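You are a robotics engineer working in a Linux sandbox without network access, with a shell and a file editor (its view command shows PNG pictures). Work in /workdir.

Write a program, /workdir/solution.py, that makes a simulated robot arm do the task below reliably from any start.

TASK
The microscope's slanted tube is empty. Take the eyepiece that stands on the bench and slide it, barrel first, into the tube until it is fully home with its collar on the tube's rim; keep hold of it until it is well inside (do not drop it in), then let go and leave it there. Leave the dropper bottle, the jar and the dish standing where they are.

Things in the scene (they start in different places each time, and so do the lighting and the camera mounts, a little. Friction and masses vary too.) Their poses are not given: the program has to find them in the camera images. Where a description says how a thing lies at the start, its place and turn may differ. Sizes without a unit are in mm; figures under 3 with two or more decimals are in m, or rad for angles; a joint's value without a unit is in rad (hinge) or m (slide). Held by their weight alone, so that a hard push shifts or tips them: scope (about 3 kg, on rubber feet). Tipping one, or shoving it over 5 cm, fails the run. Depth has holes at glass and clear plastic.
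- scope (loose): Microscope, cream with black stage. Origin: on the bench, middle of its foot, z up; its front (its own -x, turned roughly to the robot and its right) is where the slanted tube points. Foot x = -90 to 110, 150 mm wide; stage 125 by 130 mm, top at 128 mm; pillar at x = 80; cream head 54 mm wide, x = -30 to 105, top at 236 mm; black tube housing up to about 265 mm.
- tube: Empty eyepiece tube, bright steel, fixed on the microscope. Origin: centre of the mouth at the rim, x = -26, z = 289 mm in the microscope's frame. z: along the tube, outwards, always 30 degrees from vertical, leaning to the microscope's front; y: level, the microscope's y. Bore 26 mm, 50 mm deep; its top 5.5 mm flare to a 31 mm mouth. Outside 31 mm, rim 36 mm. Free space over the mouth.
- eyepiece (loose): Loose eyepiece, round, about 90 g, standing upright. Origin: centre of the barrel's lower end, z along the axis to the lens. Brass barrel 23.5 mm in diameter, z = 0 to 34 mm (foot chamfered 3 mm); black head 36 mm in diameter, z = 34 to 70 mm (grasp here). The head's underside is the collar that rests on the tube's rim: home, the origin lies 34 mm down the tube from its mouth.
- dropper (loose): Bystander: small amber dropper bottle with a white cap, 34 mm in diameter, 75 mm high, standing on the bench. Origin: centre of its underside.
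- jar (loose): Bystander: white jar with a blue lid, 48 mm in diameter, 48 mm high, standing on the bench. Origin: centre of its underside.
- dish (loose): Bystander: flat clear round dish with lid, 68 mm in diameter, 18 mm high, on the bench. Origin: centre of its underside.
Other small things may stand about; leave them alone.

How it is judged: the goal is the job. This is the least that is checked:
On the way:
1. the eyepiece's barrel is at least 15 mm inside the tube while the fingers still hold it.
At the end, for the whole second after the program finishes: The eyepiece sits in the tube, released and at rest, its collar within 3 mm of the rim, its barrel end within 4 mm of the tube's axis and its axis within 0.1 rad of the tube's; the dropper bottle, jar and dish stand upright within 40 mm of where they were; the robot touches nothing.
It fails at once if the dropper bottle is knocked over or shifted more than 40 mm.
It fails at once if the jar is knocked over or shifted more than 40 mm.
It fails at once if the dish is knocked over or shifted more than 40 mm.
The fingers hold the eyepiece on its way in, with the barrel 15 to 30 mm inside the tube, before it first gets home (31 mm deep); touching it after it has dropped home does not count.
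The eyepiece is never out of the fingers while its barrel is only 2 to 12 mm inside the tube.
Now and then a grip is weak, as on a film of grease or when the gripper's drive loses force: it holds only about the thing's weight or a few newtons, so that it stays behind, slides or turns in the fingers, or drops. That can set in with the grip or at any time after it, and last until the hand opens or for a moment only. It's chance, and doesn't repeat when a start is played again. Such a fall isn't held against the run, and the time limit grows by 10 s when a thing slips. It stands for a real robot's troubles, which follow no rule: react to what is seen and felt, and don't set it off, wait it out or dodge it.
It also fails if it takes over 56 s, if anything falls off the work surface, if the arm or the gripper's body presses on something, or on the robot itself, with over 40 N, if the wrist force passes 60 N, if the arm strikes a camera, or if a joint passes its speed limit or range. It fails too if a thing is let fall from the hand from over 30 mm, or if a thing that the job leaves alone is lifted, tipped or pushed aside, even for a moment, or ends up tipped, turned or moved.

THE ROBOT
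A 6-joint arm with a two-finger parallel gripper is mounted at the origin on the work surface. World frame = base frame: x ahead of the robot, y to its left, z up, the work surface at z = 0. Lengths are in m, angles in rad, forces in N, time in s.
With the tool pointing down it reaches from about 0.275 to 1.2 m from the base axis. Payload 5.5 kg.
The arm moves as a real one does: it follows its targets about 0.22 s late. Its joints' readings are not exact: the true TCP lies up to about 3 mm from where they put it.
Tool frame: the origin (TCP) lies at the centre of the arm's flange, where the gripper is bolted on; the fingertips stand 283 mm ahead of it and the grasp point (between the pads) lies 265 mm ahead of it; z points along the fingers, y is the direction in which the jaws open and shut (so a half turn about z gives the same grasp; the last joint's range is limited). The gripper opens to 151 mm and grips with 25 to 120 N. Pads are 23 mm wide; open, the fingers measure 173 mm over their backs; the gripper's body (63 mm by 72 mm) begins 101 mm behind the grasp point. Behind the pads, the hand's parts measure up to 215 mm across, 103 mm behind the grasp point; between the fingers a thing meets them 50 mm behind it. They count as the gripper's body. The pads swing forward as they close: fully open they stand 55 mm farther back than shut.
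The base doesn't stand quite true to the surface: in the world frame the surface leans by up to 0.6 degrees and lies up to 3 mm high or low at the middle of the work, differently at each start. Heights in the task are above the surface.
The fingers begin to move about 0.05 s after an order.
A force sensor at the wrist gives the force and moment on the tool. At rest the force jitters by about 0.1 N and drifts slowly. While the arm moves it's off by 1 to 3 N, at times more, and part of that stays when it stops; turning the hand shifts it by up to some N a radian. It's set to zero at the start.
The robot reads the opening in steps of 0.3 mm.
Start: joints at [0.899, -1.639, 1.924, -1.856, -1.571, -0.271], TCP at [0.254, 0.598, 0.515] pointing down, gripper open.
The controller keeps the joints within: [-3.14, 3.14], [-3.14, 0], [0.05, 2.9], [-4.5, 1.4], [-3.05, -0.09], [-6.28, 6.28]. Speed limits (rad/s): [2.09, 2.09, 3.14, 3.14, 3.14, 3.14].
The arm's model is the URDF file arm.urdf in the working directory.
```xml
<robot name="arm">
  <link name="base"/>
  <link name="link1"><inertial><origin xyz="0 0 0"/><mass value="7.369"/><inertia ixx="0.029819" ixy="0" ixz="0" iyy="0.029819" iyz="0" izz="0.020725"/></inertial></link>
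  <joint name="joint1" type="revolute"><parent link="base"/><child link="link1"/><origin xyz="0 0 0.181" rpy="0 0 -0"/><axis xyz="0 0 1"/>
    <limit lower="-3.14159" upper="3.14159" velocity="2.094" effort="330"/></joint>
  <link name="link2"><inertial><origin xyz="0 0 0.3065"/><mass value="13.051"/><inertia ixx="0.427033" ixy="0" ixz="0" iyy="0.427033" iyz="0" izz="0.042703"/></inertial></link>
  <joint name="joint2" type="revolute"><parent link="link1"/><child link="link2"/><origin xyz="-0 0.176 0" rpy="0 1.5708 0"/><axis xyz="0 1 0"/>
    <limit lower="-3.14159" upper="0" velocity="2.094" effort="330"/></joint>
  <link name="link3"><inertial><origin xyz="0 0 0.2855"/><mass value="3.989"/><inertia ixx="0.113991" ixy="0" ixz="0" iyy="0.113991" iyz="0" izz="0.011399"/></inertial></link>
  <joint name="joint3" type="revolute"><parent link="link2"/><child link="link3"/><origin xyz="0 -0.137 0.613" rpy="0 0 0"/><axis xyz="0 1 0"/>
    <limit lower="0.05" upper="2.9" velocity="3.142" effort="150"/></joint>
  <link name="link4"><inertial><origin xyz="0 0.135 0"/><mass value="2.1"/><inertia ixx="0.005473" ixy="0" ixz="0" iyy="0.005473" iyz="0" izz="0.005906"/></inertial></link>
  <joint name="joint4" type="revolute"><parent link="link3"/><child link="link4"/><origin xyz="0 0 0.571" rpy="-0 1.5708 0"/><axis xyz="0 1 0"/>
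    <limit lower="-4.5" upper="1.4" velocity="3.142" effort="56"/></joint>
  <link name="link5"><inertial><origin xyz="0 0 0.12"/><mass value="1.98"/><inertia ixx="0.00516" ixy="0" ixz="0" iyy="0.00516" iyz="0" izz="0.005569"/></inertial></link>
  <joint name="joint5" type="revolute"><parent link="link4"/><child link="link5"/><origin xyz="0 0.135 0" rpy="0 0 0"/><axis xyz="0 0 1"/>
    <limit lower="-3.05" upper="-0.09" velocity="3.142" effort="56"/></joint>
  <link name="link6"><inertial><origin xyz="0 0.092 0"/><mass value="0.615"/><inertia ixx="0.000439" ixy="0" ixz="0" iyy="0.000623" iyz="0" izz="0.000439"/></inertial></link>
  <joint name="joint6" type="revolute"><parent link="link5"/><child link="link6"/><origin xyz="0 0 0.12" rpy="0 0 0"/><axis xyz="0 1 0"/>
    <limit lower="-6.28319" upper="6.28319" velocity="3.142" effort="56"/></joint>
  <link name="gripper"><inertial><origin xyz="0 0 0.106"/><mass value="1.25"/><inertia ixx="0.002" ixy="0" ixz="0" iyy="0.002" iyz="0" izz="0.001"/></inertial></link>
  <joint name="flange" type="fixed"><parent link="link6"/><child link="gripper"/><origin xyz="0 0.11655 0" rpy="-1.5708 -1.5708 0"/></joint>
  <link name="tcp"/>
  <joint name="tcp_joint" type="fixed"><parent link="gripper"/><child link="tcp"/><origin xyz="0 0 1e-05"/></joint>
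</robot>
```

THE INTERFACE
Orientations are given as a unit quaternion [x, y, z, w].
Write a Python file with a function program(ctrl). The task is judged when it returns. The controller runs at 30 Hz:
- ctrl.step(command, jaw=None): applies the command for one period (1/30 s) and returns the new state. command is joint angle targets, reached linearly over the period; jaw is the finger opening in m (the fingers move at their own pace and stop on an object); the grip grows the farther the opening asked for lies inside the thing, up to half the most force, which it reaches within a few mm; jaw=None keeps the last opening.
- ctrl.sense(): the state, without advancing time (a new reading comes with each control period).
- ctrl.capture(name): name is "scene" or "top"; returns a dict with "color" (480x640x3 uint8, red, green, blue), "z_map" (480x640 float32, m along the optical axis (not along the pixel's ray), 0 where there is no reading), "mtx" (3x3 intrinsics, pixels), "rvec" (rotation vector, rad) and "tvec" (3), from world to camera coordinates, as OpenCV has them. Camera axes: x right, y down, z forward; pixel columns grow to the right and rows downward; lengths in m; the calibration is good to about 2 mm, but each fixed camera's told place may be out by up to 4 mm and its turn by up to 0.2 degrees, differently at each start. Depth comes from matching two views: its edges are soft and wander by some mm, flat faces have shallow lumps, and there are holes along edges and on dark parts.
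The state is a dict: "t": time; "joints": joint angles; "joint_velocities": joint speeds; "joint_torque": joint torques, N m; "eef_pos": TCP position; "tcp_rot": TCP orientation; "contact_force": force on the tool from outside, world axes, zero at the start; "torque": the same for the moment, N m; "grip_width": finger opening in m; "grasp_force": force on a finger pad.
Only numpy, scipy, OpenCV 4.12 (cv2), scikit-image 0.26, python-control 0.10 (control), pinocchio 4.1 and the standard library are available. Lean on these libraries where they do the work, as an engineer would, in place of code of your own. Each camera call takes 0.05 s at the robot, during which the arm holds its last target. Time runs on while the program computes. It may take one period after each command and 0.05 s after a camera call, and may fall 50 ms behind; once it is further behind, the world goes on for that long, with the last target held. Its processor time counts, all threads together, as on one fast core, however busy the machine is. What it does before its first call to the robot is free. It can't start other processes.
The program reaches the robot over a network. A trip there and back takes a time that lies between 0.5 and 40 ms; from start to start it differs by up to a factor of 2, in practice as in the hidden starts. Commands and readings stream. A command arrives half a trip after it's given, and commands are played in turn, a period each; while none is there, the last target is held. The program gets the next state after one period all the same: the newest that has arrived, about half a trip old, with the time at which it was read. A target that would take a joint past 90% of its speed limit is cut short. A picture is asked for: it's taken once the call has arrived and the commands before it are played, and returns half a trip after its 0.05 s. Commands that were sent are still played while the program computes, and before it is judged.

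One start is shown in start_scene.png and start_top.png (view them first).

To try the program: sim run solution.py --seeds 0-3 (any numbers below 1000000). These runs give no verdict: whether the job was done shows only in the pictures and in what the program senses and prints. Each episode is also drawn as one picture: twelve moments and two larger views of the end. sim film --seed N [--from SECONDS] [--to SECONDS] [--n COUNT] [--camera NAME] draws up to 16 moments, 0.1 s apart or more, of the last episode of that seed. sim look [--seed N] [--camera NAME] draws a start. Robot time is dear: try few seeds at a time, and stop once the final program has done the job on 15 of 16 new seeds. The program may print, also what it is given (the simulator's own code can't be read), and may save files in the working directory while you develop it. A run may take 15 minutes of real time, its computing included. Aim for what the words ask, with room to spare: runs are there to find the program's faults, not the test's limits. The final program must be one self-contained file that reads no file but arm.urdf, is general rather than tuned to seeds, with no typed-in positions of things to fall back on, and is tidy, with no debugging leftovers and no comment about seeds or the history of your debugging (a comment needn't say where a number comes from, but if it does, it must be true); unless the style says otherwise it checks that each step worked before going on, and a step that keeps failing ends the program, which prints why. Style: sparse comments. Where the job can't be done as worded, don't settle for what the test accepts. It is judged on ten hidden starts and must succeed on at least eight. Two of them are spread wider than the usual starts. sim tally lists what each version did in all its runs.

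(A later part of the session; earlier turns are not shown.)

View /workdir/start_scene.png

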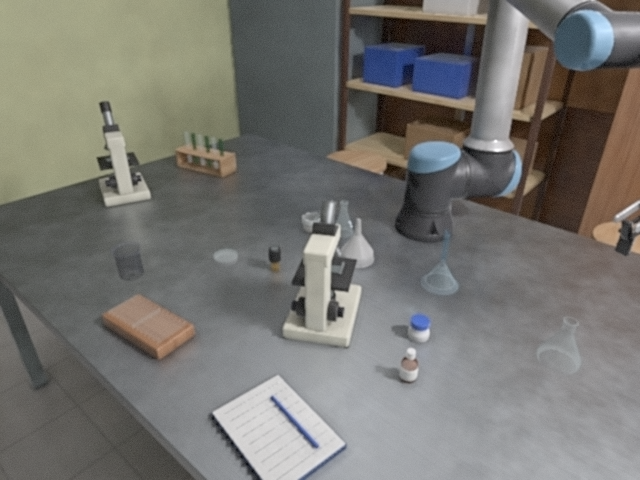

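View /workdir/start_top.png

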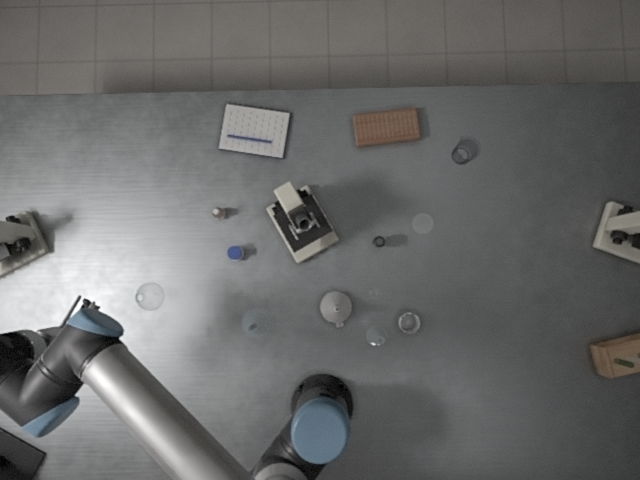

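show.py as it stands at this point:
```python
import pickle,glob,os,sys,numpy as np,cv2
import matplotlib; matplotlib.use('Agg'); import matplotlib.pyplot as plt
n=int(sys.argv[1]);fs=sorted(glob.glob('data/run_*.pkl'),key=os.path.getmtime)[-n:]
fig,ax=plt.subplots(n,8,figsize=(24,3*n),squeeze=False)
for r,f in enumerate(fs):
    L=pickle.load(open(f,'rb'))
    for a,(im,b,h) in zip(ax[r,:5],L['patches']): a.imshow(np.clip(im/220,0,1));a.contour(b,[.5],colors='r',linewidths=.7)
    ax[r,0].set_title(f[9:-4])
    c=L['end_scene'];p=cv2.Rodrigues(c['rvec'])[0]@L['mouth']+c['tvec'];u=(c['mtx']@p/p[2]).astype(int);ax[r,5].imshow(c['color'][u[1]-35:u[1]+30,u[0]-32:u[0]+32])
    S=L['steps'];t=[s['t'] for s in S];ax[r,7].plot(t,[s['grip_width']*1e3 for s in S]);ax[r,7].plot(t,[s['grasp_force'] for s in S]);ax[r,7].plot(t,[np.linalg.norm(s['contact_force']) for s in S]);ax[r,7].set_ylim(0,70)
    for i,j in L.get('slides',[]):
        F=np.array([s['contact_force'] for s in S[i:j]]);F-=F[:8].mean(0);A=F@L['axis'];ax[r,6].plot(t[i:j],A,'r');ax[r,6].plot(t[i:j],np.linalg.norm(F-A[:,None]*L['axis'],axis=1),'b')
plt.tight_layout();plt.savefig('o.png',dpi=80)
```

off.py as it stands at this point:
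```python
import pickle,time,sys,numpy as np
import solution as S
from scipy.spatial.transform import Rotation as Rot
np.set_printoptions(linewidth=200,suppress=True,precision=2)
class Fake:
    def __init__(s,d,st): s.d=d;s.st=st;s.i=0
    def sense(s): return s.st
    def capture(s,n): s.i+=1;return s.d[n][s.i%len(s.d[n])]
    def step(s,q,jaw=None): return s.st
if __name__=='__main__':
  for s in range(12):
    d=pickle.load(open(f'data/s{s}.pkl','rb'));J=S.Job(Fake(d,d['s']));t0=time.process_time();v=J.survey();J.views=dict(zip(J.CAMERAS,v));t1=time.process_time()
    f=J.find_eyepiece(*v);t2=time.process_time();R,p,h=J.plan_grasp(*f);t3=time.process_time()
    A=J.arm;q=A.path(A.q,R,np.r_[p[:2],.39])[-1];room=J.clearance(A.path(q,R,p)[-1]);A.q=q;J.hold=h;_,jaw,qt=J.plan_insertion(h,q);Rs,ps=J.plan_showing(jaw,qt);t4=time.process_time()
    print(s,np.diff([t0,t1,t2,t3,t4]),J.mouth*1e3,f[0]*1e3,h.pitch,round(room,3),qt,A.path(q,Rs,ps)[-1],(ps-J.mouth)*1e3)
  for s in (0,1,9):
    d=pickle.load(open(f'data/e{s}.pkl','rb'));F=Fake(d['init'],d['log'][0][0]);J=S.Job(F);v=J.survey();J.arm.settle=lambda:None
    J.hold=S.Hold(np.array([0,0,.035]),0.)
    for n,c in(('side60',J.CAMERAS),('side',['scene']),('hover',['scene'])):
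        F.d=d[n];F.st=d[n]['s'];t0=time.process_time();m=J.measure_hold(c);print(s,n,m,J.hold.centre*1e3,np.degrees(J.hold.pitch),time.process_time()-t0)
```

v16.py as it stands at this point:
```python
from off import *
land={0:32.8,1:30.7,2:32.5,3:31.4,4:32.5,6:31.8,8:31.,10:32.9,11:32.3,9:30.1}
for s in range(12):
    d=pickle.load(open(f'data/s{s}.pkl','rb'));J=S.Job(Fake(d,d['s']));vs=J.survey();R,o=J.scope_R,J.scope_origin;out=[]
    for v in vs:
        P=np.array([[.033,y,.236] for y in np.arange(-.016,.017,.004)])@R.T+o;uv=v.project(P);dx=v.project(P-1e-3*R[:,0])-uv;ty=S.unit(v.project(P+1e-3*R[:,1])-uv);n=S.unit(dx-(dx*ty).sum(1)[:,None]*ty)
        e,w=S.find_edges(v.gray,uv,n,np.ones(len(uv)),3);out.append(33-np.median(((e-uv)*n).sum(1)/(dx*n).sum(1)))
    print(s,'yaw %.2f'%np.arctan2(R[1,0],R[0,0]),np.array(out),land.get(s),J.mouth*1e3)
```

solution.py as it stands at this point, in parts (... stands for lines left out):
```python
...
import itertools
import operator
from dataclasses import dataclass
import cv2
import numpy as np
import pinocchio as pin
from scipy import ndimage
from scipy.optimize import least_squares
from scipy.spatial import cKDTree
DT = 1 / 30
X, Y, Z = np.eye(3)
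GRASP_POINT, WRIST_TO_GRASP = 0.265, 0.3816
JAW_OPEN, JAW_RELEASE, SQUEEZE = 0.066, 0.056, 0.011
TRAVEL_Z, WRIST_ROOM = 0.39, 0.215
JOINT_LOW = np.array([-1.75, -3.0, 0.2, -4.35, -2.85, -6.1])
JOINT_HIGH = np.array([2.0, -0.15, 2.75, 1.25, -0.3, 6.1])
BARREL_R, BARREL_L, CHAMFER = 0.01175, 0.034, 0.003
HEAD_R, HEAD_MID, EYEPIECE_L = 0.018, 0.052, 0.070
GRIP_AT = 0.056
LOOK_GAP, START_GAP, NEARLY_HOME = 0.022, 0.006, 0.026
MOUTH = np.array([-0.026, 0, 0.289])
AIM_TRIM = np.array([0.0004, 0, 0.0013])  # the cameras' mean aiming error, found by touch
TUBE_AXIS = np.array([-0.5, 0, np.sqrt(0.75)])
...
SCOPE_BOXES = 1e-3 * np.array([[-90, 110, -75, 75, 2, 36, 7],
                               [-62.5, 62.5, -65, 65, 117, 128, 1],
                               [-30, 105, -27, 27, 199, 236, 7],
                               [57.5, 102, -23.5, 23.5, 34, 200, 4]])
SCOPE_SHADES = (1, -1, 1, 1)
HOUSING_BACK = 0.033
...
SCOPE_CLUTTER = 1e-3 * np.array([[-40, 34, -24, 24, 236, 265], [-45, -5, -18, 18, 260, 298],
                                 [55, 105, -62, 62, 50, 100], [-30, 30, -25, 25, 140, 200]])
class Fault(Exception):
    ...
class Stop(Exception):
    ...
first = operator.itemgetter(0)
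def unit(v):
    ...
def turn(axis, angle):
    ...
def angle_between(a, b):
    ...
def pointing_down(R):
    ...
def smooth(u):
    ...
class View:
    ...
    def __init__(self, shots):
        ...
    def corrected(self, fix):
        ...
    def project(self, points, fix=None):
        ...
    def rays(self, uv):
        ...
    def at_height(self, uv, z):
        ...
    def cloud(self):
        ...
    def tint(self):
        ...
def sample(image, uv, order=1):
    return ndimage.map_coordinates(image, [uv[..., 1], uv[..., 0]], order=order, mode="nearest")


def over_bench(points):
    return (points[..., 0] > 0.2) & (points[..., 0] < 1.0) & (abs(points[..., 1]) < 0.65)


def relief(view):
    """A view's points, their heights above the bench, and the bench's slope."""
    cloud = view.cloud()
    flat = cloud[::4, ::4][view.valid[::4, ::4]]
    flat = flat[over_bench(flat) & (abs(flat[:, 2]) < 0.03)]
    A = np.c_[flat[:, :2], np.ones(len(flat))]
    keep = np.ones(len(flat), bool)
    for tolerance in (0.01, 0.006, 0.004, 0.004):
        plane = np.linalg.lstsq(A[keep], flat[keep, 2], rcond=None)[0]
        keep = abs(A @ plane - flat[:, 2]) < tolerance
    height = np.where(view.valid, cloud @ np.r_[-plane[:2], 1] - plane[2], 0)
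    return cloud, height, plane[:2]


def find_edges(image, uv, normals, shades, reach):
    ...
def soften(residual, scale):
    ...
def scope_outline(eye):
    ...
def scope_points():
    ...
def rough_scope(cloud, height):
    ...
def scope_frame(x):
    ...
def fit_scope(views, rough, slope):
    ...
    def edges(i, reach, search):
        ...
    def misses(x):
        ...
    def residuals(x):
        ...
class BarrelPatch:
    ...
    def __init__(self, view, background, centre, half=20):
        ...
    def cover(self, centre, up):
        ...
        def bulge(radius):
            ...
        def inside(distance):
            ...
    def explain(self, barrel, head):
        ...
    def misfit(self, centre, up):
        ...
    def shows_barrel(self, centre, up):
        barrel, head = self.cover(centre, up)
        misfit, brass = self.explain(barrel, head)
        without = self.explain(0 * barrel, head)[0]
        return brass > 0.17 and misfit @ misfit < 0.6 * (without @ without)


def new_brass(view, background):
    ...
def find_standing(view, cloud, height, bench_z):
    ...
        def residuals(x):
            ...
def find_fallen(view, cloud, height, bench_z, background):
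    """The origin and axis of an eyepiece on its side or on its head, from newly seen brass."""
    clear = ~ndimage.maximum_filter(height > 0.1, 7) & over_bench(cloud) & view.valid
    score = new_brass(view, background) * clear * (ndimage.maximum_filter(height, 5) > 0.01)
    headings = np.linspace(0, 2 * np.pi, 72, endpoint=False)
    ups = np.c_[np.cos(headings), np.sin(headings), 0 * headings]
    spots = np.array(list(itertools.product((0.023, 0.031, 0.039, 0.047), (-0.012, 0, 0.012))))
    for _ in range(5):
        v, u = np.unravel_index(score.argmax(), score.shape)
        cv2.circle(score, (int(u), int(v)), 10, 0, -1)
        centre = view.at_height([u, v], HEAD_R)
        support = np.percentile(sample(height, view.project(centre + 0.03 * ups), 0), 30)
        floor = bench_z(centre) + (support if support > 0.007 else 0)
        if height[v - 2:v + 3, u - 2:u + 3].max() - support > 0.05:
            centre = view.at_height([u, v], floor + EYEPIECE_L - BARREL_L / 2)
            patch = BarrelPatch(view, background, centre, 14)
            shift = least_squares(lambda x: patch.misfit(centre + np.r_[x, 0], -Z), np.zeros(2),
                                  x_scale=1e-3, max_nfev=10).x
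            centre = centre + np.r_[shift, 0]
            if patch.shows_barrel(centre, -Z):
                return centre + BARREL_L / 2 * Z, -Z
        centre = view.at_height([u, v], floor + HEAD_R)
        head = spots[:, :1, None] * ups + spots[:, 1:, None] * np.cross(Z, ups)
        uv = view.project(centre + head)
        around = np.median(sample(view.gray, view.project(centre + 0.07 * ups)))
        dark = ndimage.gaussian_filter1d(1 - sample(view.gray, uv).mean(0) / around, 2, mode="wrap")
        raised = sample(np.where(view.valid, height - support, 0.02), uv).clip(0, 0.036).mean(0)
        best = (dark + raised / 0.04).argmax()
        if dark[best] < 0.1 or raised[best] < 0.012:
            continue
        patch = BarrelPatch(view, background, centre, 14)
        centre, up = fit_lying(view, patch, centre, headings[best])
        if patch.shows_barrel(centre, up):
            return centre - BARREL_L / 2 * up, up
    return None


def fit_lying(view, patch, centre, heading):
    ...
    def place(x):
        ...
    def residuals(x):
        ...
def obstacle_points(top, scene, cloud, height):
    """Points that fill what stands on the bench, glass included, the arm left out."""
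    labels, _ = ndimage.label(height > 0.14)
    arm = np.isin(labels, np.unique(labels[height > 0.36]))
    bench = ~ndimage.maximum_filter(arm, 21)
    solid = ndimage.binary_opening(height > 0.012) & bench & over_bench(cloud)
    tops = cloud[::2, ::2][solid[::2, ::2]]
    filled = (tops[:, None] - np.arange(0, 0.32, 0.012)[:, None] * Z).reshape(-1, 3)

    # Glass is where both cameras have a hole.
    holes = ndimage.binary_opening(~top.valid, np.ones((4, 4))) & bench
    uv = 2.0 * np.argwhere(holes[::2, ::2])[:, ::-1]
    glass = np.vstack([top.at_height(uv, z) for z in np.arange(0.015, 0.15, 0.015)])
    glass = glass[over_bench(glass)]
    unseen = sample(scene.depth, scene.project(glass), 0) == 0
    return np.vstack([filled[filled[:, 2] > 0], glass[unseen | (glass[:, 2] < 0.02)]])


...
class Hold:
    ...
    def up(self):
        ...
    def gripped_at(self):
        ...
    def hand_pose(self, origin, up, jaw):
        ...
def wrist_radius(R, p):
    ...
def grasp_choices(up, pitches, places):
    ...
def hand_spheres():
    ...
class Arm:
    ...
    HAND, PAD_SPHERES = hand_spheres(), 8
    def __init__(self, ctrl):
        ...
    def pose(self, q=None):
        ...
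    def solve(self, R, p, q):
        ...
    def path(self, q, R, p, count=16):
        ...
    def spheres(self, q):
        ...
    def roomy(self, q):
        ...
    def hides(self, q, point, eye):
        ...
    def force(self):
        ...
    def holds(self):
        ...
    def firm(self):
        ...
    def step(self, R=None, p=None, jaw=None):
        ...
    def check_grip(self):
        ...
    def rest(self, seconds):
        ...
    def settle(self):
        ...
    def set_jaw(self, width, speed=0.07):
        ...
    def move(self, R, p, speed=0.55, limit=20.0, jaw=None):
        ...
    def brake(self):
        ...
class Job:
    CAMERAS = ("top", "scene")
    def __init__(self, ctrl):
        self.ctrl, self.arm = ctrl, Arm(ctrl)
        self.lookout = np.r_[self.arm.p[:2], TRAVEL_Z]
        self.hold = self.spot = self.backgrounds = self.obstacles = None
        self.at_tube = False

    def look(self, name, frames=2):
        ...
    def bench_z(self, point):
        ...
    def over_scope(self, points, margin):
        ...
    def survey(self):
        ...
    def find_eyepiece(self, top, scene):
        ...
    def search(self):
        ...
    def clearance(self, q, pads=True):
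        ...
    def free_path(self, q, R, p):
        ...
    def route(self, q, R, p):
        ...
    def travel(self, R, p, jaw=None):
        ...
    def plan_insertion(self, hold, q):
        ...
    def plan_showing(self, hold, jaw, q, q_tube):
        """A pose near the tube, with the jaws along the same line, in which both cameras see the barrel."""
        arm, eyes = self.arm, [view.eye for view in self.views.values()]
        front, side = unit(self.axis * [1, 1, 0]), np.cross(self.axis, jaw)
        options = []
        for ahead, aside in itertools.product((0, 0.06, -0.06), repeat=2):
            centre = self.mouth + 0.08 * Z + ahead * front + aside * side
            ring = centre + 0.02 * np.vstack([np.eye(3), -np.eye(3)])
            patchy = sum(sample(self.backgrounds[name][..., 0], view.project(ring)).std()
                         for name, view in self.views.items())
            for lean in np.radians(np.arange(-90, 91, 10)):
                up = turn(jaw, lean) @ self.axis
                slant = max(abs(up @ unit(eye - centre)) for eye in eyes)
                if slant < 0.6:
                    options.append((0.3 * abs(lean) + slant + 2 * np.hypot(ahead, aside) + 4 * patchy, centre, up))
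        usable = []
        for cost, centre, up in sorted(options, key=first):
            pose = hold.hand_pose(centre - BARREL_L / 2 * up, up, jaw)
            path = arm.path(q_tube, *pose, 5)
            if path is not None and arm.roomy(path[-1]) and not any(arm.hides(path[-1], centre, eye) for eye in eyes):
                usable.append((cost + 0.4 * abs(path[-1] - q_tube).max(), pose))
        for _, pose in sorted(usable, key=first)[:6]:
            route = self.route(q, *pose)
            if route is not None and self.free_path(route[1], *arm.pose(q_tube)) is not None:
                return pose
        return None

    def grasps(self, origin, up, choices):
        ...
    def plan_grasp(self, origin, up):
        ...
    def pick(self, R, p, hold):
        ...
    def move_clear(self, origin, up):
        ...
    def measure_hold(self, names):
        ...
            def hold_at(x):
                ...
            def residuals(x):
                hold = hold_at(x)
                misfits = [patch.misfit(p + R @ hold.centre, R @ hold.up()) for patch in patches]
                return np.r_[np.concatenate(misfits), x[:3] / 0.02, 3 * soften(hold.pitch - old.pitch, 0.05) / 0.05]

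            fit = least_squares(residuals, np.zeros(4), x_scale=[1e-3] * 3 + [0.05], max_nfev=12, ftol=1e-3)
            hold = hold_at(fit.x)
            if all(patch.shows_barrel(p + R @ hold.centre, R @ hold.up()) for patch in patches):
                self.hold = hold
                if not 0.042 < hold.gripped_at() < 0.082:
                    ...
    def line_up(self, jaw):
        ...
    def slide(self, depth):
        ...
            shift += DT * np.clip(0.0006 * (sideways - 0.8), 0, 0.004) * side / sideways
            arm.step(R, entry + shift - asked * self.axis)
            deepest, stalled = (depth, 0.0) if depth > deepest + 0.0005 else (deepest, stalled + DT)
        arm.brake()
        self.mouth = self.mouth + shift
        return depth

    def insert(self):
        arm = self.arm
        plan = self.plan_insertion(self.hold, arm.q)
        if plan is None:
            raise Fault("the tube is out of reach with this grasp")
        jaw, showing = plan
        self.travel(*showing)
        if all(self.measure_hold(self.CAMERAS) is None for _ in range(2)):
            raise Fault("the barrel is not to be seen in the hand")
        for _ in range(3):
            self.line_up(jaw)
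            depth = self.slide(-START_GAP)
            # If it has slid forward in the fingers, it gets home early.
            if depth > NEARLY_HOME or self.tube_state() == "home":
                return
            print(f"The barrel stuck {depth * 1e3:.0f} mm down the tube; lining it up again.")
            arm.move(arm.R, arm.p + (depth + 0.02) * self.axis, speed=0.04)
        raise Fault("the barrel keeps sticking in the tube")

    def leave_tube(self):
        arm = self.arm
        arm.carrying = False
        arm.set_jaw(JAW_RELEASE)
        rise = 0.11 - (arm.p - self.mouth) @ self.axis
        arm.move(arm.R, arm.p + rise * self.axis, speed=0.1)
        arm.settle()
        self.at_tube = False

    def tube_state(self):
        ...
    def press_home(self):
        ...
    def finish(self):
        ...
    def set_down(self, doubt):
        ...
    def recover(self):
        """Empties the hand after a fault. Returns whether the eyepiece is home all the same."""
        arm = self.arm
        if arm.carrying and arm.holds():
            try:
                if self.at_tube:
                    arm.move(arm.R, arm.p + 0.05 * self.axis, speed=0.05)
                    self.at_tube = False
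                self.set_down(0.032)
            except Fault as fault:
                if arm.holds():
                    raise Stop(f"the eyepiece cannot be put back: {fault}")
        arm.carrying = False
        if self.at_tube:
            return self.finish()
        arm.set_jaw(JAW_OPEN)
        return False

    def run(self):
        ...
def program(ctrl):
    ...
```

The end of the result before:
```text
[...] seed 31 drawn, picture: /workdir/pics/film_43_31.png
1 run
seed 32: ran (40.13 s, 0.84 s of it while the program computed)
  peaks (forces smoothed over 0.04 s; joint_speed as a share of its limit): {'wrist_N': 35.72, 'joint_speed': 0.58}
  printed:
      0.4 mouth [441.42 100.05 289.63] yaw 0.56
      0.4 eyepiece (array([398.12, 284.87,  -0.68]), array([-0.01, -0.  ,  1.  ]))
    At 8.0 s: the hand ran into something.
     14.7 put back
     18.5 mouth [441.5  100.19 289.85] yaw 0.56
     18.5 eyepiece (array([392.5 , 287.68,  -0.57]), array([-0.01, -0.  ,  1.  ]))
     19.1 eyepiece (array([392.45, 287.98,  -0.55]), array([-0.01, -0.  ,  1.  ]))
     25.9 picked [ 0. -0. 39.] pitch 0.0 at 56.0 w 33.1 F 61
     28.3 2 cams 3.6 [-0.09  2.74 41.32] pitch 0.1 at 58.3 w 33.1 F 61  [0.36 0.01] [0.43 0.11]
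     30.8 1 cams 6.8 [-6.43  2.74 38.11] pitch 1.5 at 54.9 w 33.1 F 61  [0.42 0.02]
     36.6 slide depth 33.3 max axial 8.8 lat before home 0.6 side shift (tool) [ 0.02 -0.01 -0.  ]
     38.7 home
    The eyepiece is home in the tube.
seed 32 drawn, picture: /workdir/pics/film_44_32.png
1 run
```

```bash
cd /workdir; python - <<'E'
import pickle,numpy as np,glob,os
import matplotlib; matplotlib.use('Agg'); import matplotlib.pyplot as plt
print(sorted(glob.glob('data/run_*'),key=os.path.getmtime)[-4:])
E
sim film --seed 31 --from 11.4 --to 19 --n 12 --camera scene
```

```text
['data/run_531_-147.pkl', 'data/run_581_-74.pkl', 'data/run_505_83.pkl', 'data/run_441_100.pkl']
picture: /workdir/pics/part_1_31.png
```

View /workdir/pics/part_1_31.png

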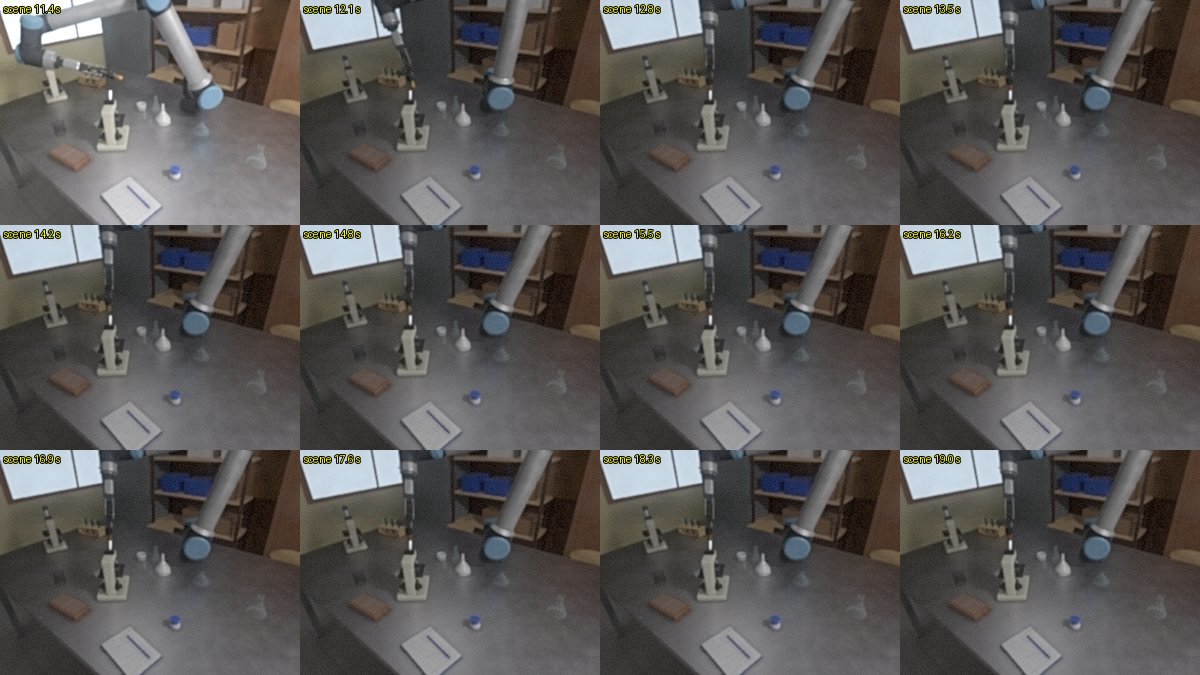

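```bash
cd /workdir; python show.py 2
```

View /workdir/o.png

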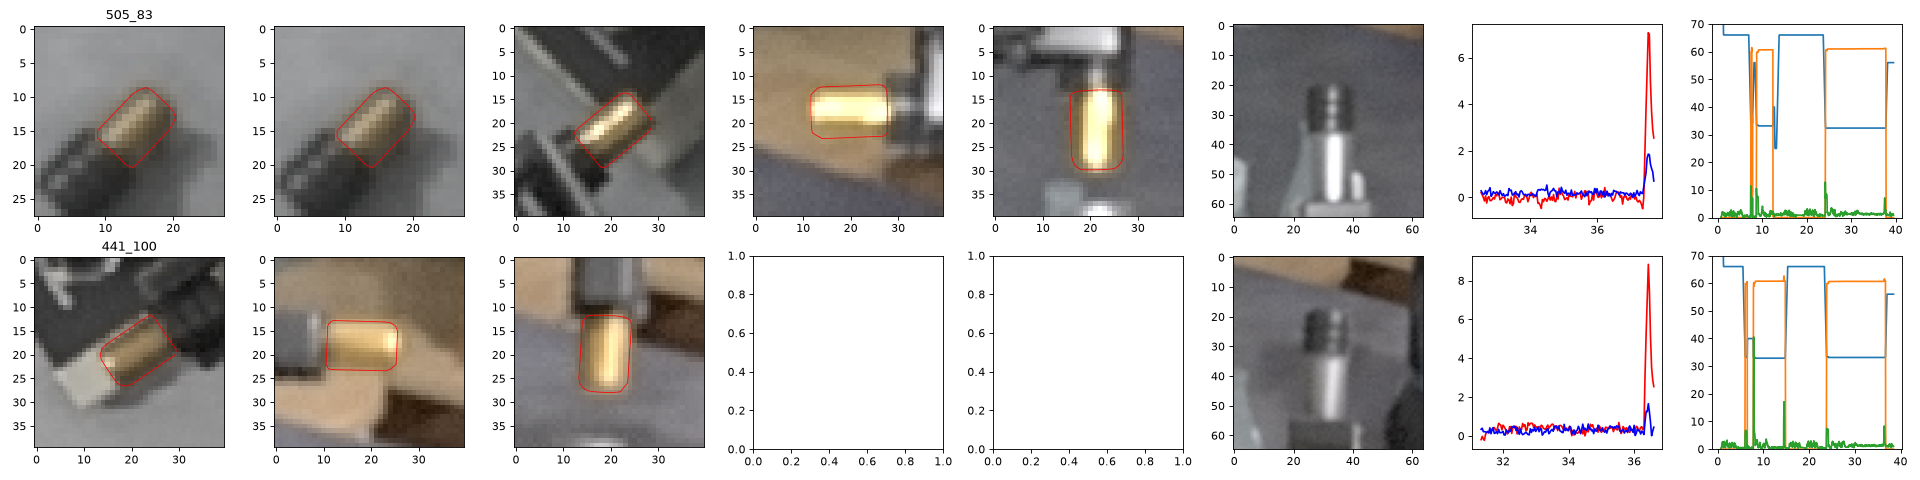

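```bash
cd /workdir; python - <<'E'
t=open('solution.py').read()
def rep(a,b):
    global t
    assert t.count(a)==1,(t.count(a),a)
    t=t.replace(a,b)
def between(a,b,new):
    global t
    i=t.index(a);j=t.index(b,i);t=t[:i]+new+t[j:]
rep("0.042 < hold.gripped_at() < 0.082","0.042 < hold.gripped_at() < 0.075")
rep("misfit @ misfit < 0.6 *","misfit @ misfit < 0.7 *")
between("        for ahead, aside in itertools.product((0, 0.06","        for _, pose in sorted(usable",'''        for ahead, aside in itertools.product((0.06, 0, -0.06, -0.12), (0, 0.06, -0.06)):
            centre = self.mouth + 0.08 * Z + ahead * front + aside * side
            ring = centre + 0.02 * np.vstack([np.eye(3), -np.eye(3)])
            warmth = sum(sample(self.backgrounds[name][..., 0], view.project(ring)).clip(0).mean()
                         for name, view in self.views.items())
            tried = sum(np.linalg.norm(centre - other) < 0.03 for other in self.poor_views)
            cost = 2 * np.hypot(ahead, aside) + 2 * warmth + tried
            for lean in np.radians(np.arange(-90, 91, 10)):
                up = turn(jaw, lean) @ self.axis
                slant = max(abs(up @ unit(eye - centre)) for eye in eyes)
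                if slant < 0.6:
                    options.append((cost + 0.3 * abs(lean) + slant, centre, up))
        usable = []
        for cost, centre, up in sorted(options, key=first):
            pose = hold.hand_pose(centre - BARREL_L / 2 * up, up, jaw)
            path = arm.path(q_tube, *pose, 5)
            if path is not None and arm.roomy(path[-1]) and not any(arm.hides(path[-1], centre, eye) for eye in eyes):
                usable.append((cost + 0.4 * abs(path[-1] - q_tube).max(), pose))
                if len(usable) == 20:
                    break
''')
rep("        self.at_tube = False\n\n    def look","        self.at_tube, self.poor_views = False, []\n\n    def look")
between("    def insert(self):","    def leave_tube",'''    def show(self):
        """Measures the hold in both cameras and returns the jaw direction for the insertion."""
        arm = self.arm
        for _ in range(2):
            plan = self.plan_insertion(self.hold, arm.q)
            if plan is None:
                raise Fault("the tube is out of reach with this grasp")
            jaw, showing = plan
            self.travel(*showing)
            if self.measure_hold(self.CAMERAS) is not None:
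                return jaw
            self.poor_views.append(arm.p + arm.R @ self.hold.centre)
        raise Fault("the barrel is not to be seen in the hand")

    def insert(self):
        for _ in range(2):
            self.line_up(self.show())
            depth = self.slide(-START_GAP)
            # If it has slid forward in the fingers, it gets home early.
            if depth > NEARLY_HOME or self.tube_state() == "home":
                return
            print(f"The barrel stuck {depth * 1e3:.0f} mm down the tube; backing out.")
            self.back_out()
        raise Fault("the barrel keeps sticking in the tube")

    def back_out(self):
        arm = self.arm
        tip = arm.p + arm.R @ (self.hold.centre - BARREL_L / 2 * self.hold.up())
        rise = max(0.035 - (tip - self.mouth) @ self.axis, 0.015)
        arm.move(arm.R, arm.p + rise * self.axis, speed=0.05)
        self.at_tube = False

''')
rep("""                    arm.move(arm.R, arm.p + 0.05 * self.axis, speed=0.05)
                    self.at_tube = False
""","""                    self.back_out()
""")
open('solution.py','w').write(t)
E
export OMP_NUM_THREADS=1; for i in 0 1 2; do python v19.py $i > t$i.txt 2>&1 & done; wait; cat t?.txt; python -m pyflakes solution.py 2>&1 | head -3
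(cat solution.py dev_tail.py; cat <<E
_I={}
_lu=Job.line_up
def _l(s,jaw):
    _lu(s,jaw)
    if not _I: _I[1]=1;s.arm.move(s.arm.R,s.arm.p+s.arm.R[:,1]*.011)
Job.line_up=_l
E
) > dev.py; sim run dev.py --seeds 32;(cat solution.py dev_tail.py; cat <<E
_I={}
_wrap('pick',lambda s,a,r:_I.setdefault('t',len(_LOG['steps'])))
def INJECT(s):
    if 't' in _I and 85<len(_LOG['steps'])-_I['t']<96: return .04
E
) > dev.py; sim run dev.py --seeds 31
```

```text
5  lookout from show [False, True] lookout from tube [False, True] [0.8  0.19] 0.95 [0.65 0.15 0.02] [-0.77  0.64  0.  ] -0.9
1 100 (array([0.  , 0.35, 0.9 , 1.1 , 1.3 , 1.5 ]), array([64,  3, 26,  1,  5,  1])) [99  1] [0.11 0.16 0.26]
0 100 (array([0.  , 0.35, 0.9 , 1.1 , 1.3 , 1.5 ]), array([63,  4, 26,  3,  1,  3])) [99  1] [0.11 0.21 0.54]
0 100 (array([0.  , 0.35, 0.9 , 1.1 , 1.3 , 1.5 ]), array([66,  1, 26,  2,  3,  2])) [96  4] [0.11 0.17 0.3 ]
seed 32: ran (34.55 s, 0.28 s of it while the program computed)
  peaks (forces smoothed over 0.04 s; joint_speed as a share of its limit): {'wrist_N': 10.4, 'joint_speed': 0.56}
  printed:
      0.4 mouth [441.42 100.05 289.63] yaw 0.56
      0.4 eyepiece (array([398.12, 284.87,  -0.68]), array([-0.01, -0.  ,  1.  ]))
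      8.0 picked [-0. -0. 39.] pitch 0.0 at 56.0 w 33.1 F 61
     10.3 2 cams 4.0 [ 1.96  2.27 41.68] pitch -0.4 at 58.7 w 33.1 F 61  [0.35 0.01] [0.44 0.02]
     12.9 1 cams 8.8 [-6.47  2.27 38.02] pitch 1.0 at 54.9 w 33.1 F 61  [0.42 0.03]
     13.7 1 cams 0.2 [-6.4   2.27 38.03] pitch 1.5 at 54.9 w 33.1 F 61  [0.43 0.02]
     17.8 slide depth -0.8 max axial 11.9 lat before home 2.2 side shift (tool) [-0.17  0.12  0.  ]
     18.0 proud
    The barrel stuck -1 mm down the tube; backing out.
     21.9 2 cams 8.8 [ 2.07  1.98 41.58] pitch 0.0 at 58.6 w 33.1 F 61  [0.35 0.01] [0.45 0.01]
     24.6 1 cams 9.1 [-6.46  1.98 37.9 ] pitch 0.6 at 54.8 w 33.1 F 61  [0.42 0.03]
     25.4 1 cams 0.3 [-6.57  1.98 37.67] pitch 1.4 at 54.5 w 33.1 F 61  [0.43 0.02]
     31.0 slide depth 32.8 max axial 7.2 lat before home 0.5 side shift (tool) [-0.    0.02  0.  ]
     33.1 home
    The eyepiece is home in the tube.
seed 32 drawn, picture: /workdir/pics/film_45_32.png
1 run
seed 31: ran (26.89 s, 1.43 s of it while the program computed)
  peaks (forces smoothed over 0.04 s; joint_speed as a share of its limit): {'wrist_N': 9.65, 'joint_speed': 0.64}
  printed:
      0.4 mouth [ 586.48 -180.36  290.2 ] yaw 0.67
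      0.4 eyepiece (array([461.31, 159.3 ,   0.44]), array([-0.01, -0.01,  1.  ]))
      8.4 picked [-0. -0. 39.] pitch 0.0 at 56.0 w 33.4 F 61
     10.6 2 cams 6.0 [ 5.35  0.54 37.17] pitch 1.1 at 54.3 w 33.4 F 61  [0.40 0.01] [0.43 0.01]
    At 12.2 s: the eyepiece slipped out of the fingers.
     15.6 mouth [ 586.85 -179.93  290.36] yaw 0.67
     15.6 eyepiece (array([ 886.25, -115.16,   29.86]), array([-0.11, -0.99,  0.  ]))
     16.1 eyepiece None
     16.5 eyepiece None
     24.6 mouth [ 586.66 -180.17  290.24] yaw 0.67
     24.6 eyepiece None
     25.3 eyepiece None
    Stopped: the eyepiece is nowhere to be seen at rest on the bench.
seed 31 drawn, picture: /workdir/pics/film_46_31.png
1 run
```

View /workdir/pics/film_46_31.png

```bash
cd /workdir; f=$(ls -t data/run_* | head -1); cp $f data/lost31.pkl; python - <<'E'
from off import *
import matplotlib; matplotlib.use('Agg'); import matplotlib.pyplot as plt
L=pickle.load(open('data/lost31.pkl','rb'));v=S.View([L['end_top']]);fig,ax=plt.subplots(2,3,figsize=(21,14));ax=ax.ravel();u=v.project(np.array([.886,-.14,.02]))
for a,im in zip(ax,L['views'][1:]+[v.rgb.astype(np.uint8)]):a.imshow(np.clip(im/170,0,1))
ax[4].imshow(np.where(v.valid,S.relief(v)[1],np.nan),vmin=0,vmax=.06);ax[5].imshow(v.chroma.mean(2))
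for a in ax:a.set_xlim(u[0]-45,u[0]+45);a.set_ylim(u[1]+45,u[1]-45)
plt.tight_layout();plt.savefig('o.png',dpi=70)
E
```

View /workdir/o.png

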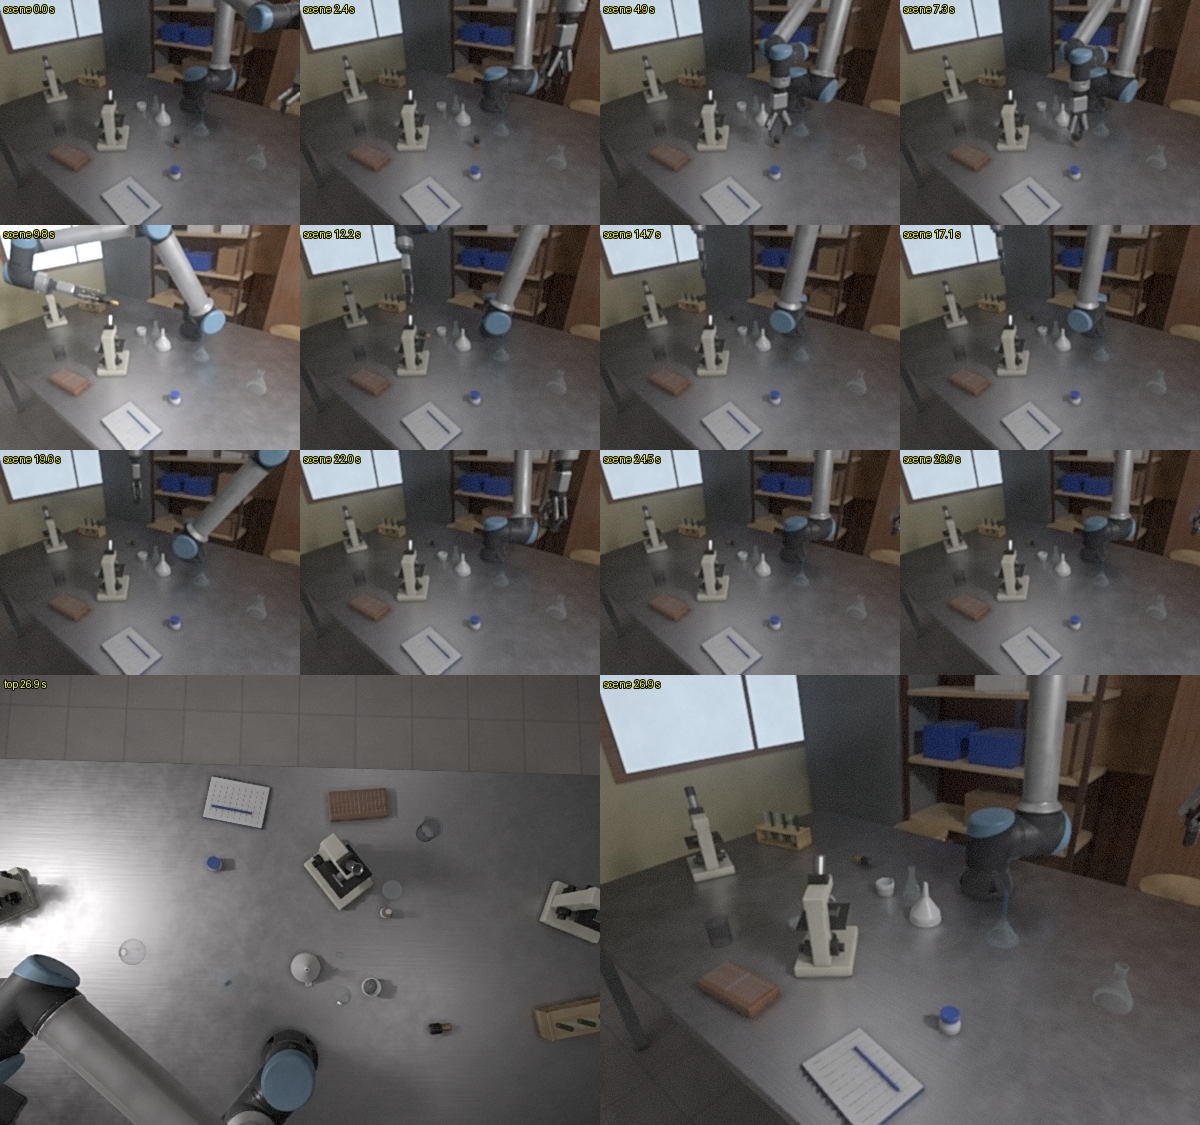

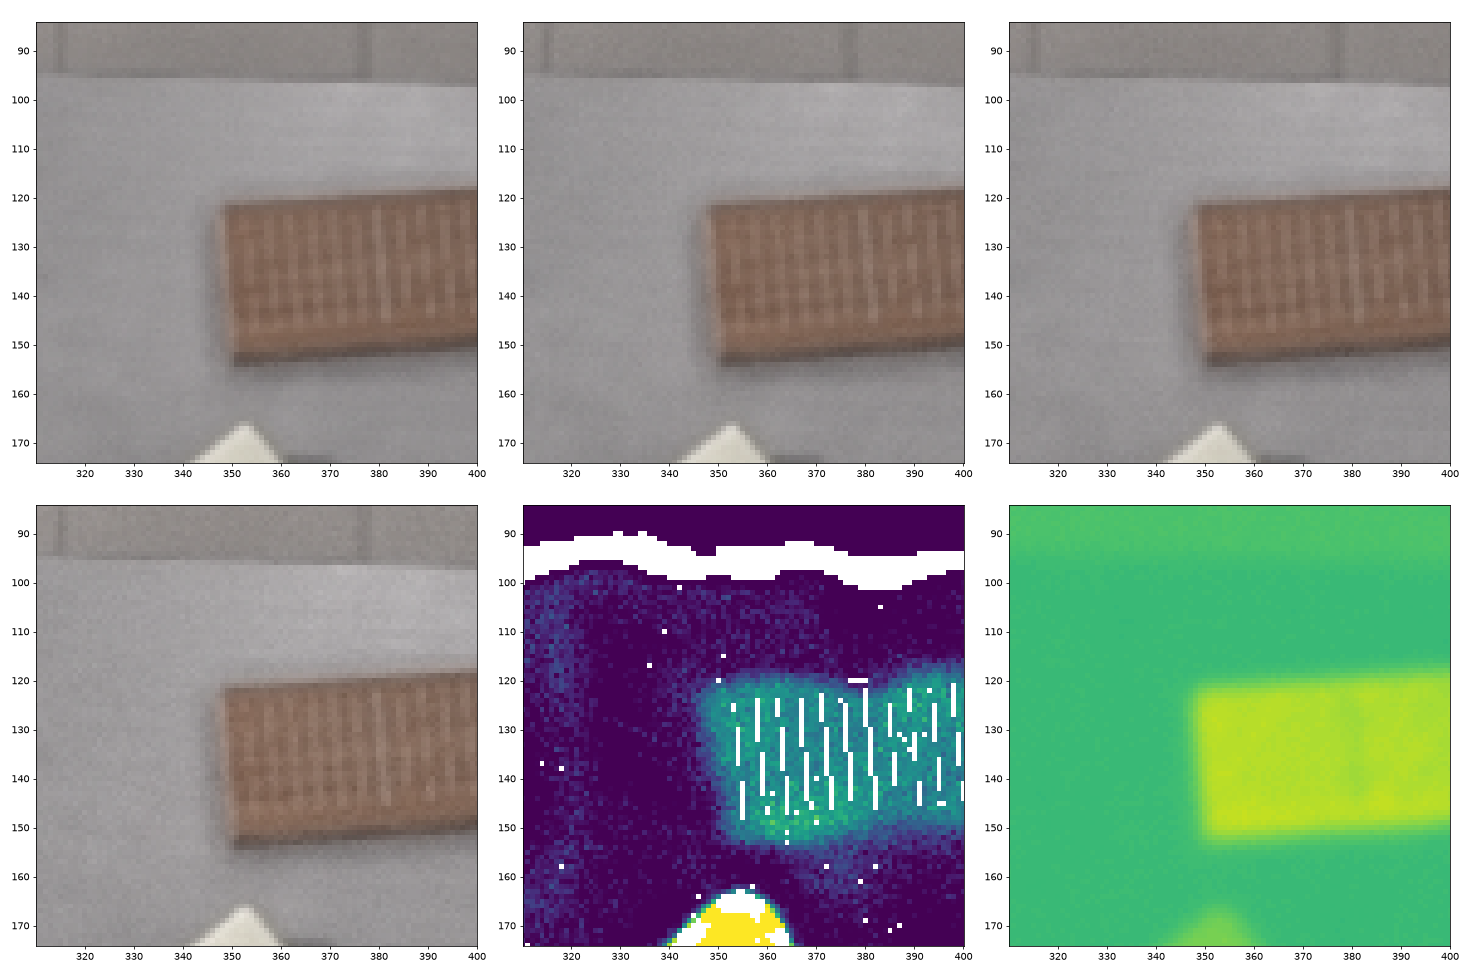

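```bash
cd /workdir; python - <<'E'
t=open('solution.py').read()
def rep(a,b):
    global t
    assert t.count(a)==1,(t.count(a),a)
    t=t.replace(a,b)
rep("def relief(view):",'''def within_reach(points):
    radius = np.hypot(points[..., 0], points[..., 1])
    return (radius > 0.2) & (radius < 1.2) & (points[..., 0] > -0.2)


def relief(view):''')
rep("""    clear = ~ndimage.maximum_filter(height > 0.1, 7) & over_bench(cloud) & view.valid
    score = new_brass(view, background) * clear * (ndimage.maximum_filter(height, 5) > 0.01)
""","""    nearby = ndimage.maximum_filter(height, 7)
    yellow = np.minimum(new_brass(view, background), new_brass(view, np.median(background[::8, ::8], axis=(0, 1))))
    score = yellow * ((nearby > 0.01) & (nearby < 0.1) & within_reach(cloud) & view.valid)
""")
rep("""        cv2.circle(score,""","""        if score[v, u] < 0.1 * view.gray[v, u] + 2:
            break
        cv2.circle(score,""")
rep("& bench & over_bench(cloud)","& bench & within_reach(cloud)")
rep("glass = glass[over_bench(glass)]","glass = glass[within_reach(glass)]")
open('solution.py','w').write(t)
E
cat > v23.py <<'E'
from off import *
import glob
for s,f in ((4,'lying4'),(5,'lying5'),(6,'lying6'),(5,'odd5'),(0,'run_554_-40'),(1,'run_699_-79'),(2,'run_604_49'),(3,'run_448_-13'),(7,'run_599_34'),(8,'run_565_61'),(9,'run_534_-76'),(11,'run_454_-17')):
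    d=pickle.load(open(f'data/s{s}.pkl','rb'));L=pickle.load(open(f'data/{f}.pkl','rb'));F=Fake(d,d['s']);J=S.Job(F);J.survey()
    F.d={'top':[L['end_top']],'scene':[L['end_scene']]};v=J.look('top');t0=time.process_time();r=J.find_eyepiece(v,J.look('scene'));t1=time.process_time()-t0
    x=''
    if r: u=v.project(r[0]+.017*r[1]);x=S.sample(S.new_brass(v,J.backgrounds['top']),u[None]),S.sample(v.gray,u[None])
    print(f,r,x,round(t1,2))
E
OMP_NUM_THREADS=1 python v23.py; for c in "31 85" "33 60" "34 25"; do set -- $c;(cat solution.py dev_tail.py; cat <<E
_I={}
_wrap('pick',lambda s,a,r:_I.setdefault('t',len(_LOG['steps'])))
def INJECT(s):
    if 't' in _I and $2<len(_LOG['steps'])-_I['t']<$2+11: return .04
E
) > dev.py; sim run dev.py --seeds $1; done
```

```text
lying4 (array([ 0.46, -0.12,  0.02]), array([0.28, 0.96, 0.  ])) (array([30.73], dtype=float32), array([109.48], dtype=float32)) 0.3
lying5 (array([ 0.67, -0.18,  0.02]), array([-0.13,  0.99,  0.  ])) (array([32.41], dtype=float32), array([102.35], dtype=float32)) 0.22
lying6 (array([ 0.46, -0.25,  0.02]), array([0.67, 0.74, 0.  ])) (array([30.67], dtype=float32), array([132.61], dtype=float32)) 0.24
odd5 (array([ 0.66, -0.13,  0.07]), array([-0., -0., -1.])) (array([29.76], dtype=float32), array([86.3], dtype=float32)) 0.31
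run_554_-40 None  0.21
run_699_-79 None  0.18
run_604_49 None  0.36
run_448_-13 None  0.37
run_599_34 None  0.19
run_565_61 None  0.18
run_534_-76 None  0.21
run_454_-17 None  0.25
seed 31: ran (26.12 s, 0.94 s of it while the program computed)
  peaks (forces smoothed over 0.04 s; joint_speed as a share of its limit): {'wrist_N': 9.66, 'joint_speed': 0.64}
  printed:
      0.4 mouth [ 586.48 -180.36  290.2 ] yaw 0.67
      0.4 eyepiece (array([461.31, 159.3 ,   0.44]), array([-0.01, -0.01,  1.  ]))
      8.2 picked [-0. -0. 39.] pitch 0.0 at 56.0 w 33.4 F 61
     10.5 2 cams 6.1 [ 5.45  0.54 37.12] pitch 1.0 at 54.2 w 33.4 F 61  [0.40 0.01] [0.43 0.01]
    At 12.0 s: the eyepiece slipped out of the fingers.
     15.4 mouth [ 586.67 -180.    290.32] yaw 0.67
     15.4 eyepiece None
     16.1 eyepiece None
     24.1 mouth [ 586.77 -179.96  290.29] yaw 0.67
     24.1 eyepiece None
     24.6 eyepiece None
    Stopped: the eyepiece is nowhere to be seen at rest on the bench.
seed 31 drawn, picture: /workdir/pics/film_47_31.png
1 run
seed 33: ran (26.89 s, 0.88 s of it while the program computed)
  peaks (forces smoothed over 0.04 s; joint_speed as a share of its limit): {'wrist_N': 8.44, 'joint_speed': 0.64}
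  printed:
      0.5 mouth [532.79   5.82 289.03] yaw 0.50
      0.5 eyepiece (array([373.97, 210.67,  -0.61]), array([0.01, 0.  , 1.  ]))
      8.3 picked [-0.  0. 39.] pitch 0.0 at 56.0 w 33.1 F 61
     10.6 2 cams 3.5 [ 2.24  1.68 41.17] pitch -0.3 at 58.2 w 33.1 F 61  [0.40 0.01] [0.42 0.01]
    At 12.4 s: the eyepiece slipped out of the fingers.
     16.2 mouth [532.57   5.71 289.  ] yaw 0.50
     16.2 eyepiece None
     16.7 eyepiece None
     24.8 mouth [532.76   5.73 289.07] yaw 0.50
     24.8 eyepiece None
     25.3 eyepiece None
    Stopped: the eyepiece is nowhere to be seen at rest on the bench.
seed 33 drawn, picture: /workdir/pics/film_48_33.png
1 run
seed 34: ran (24.98 s, 1.56 s of it while the program computed)
  peaks (forces smoothed over 0.04 s; joint_speed as a share of its limit): {'wrist_N': 7.7, 'joint_speed': 0.64}
  printed:
      0.5 mouth [537.82 -29.2  289.17] yaw 0.83
      0.5 eyepiece (array([646.12, 266.97,  -0.14]), array([-0., -0.,  1.]))
      8.9 picked [ 0.  0. 39.] pitch 0.0 at 56.0 w 33.1 F 61
    At 10.5 s: the eyepiece slipped out of the fingers.
     14.0 mouth [537.95 -28.01 289.78] yaw 0.82
     14.0 eyepiece None
     14.7 eyepiece None
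     22.8 mouth [537.73 -28.82 289.35] yaw 0.83
     22.8 eyepiece None
     23.4 eyepiece None
    Stopped: the eyepiece is nowhere to be seen at rest on the bench.
seed 34 drawn, picture: /workdir/pics/film_49_34.png
1 run
```

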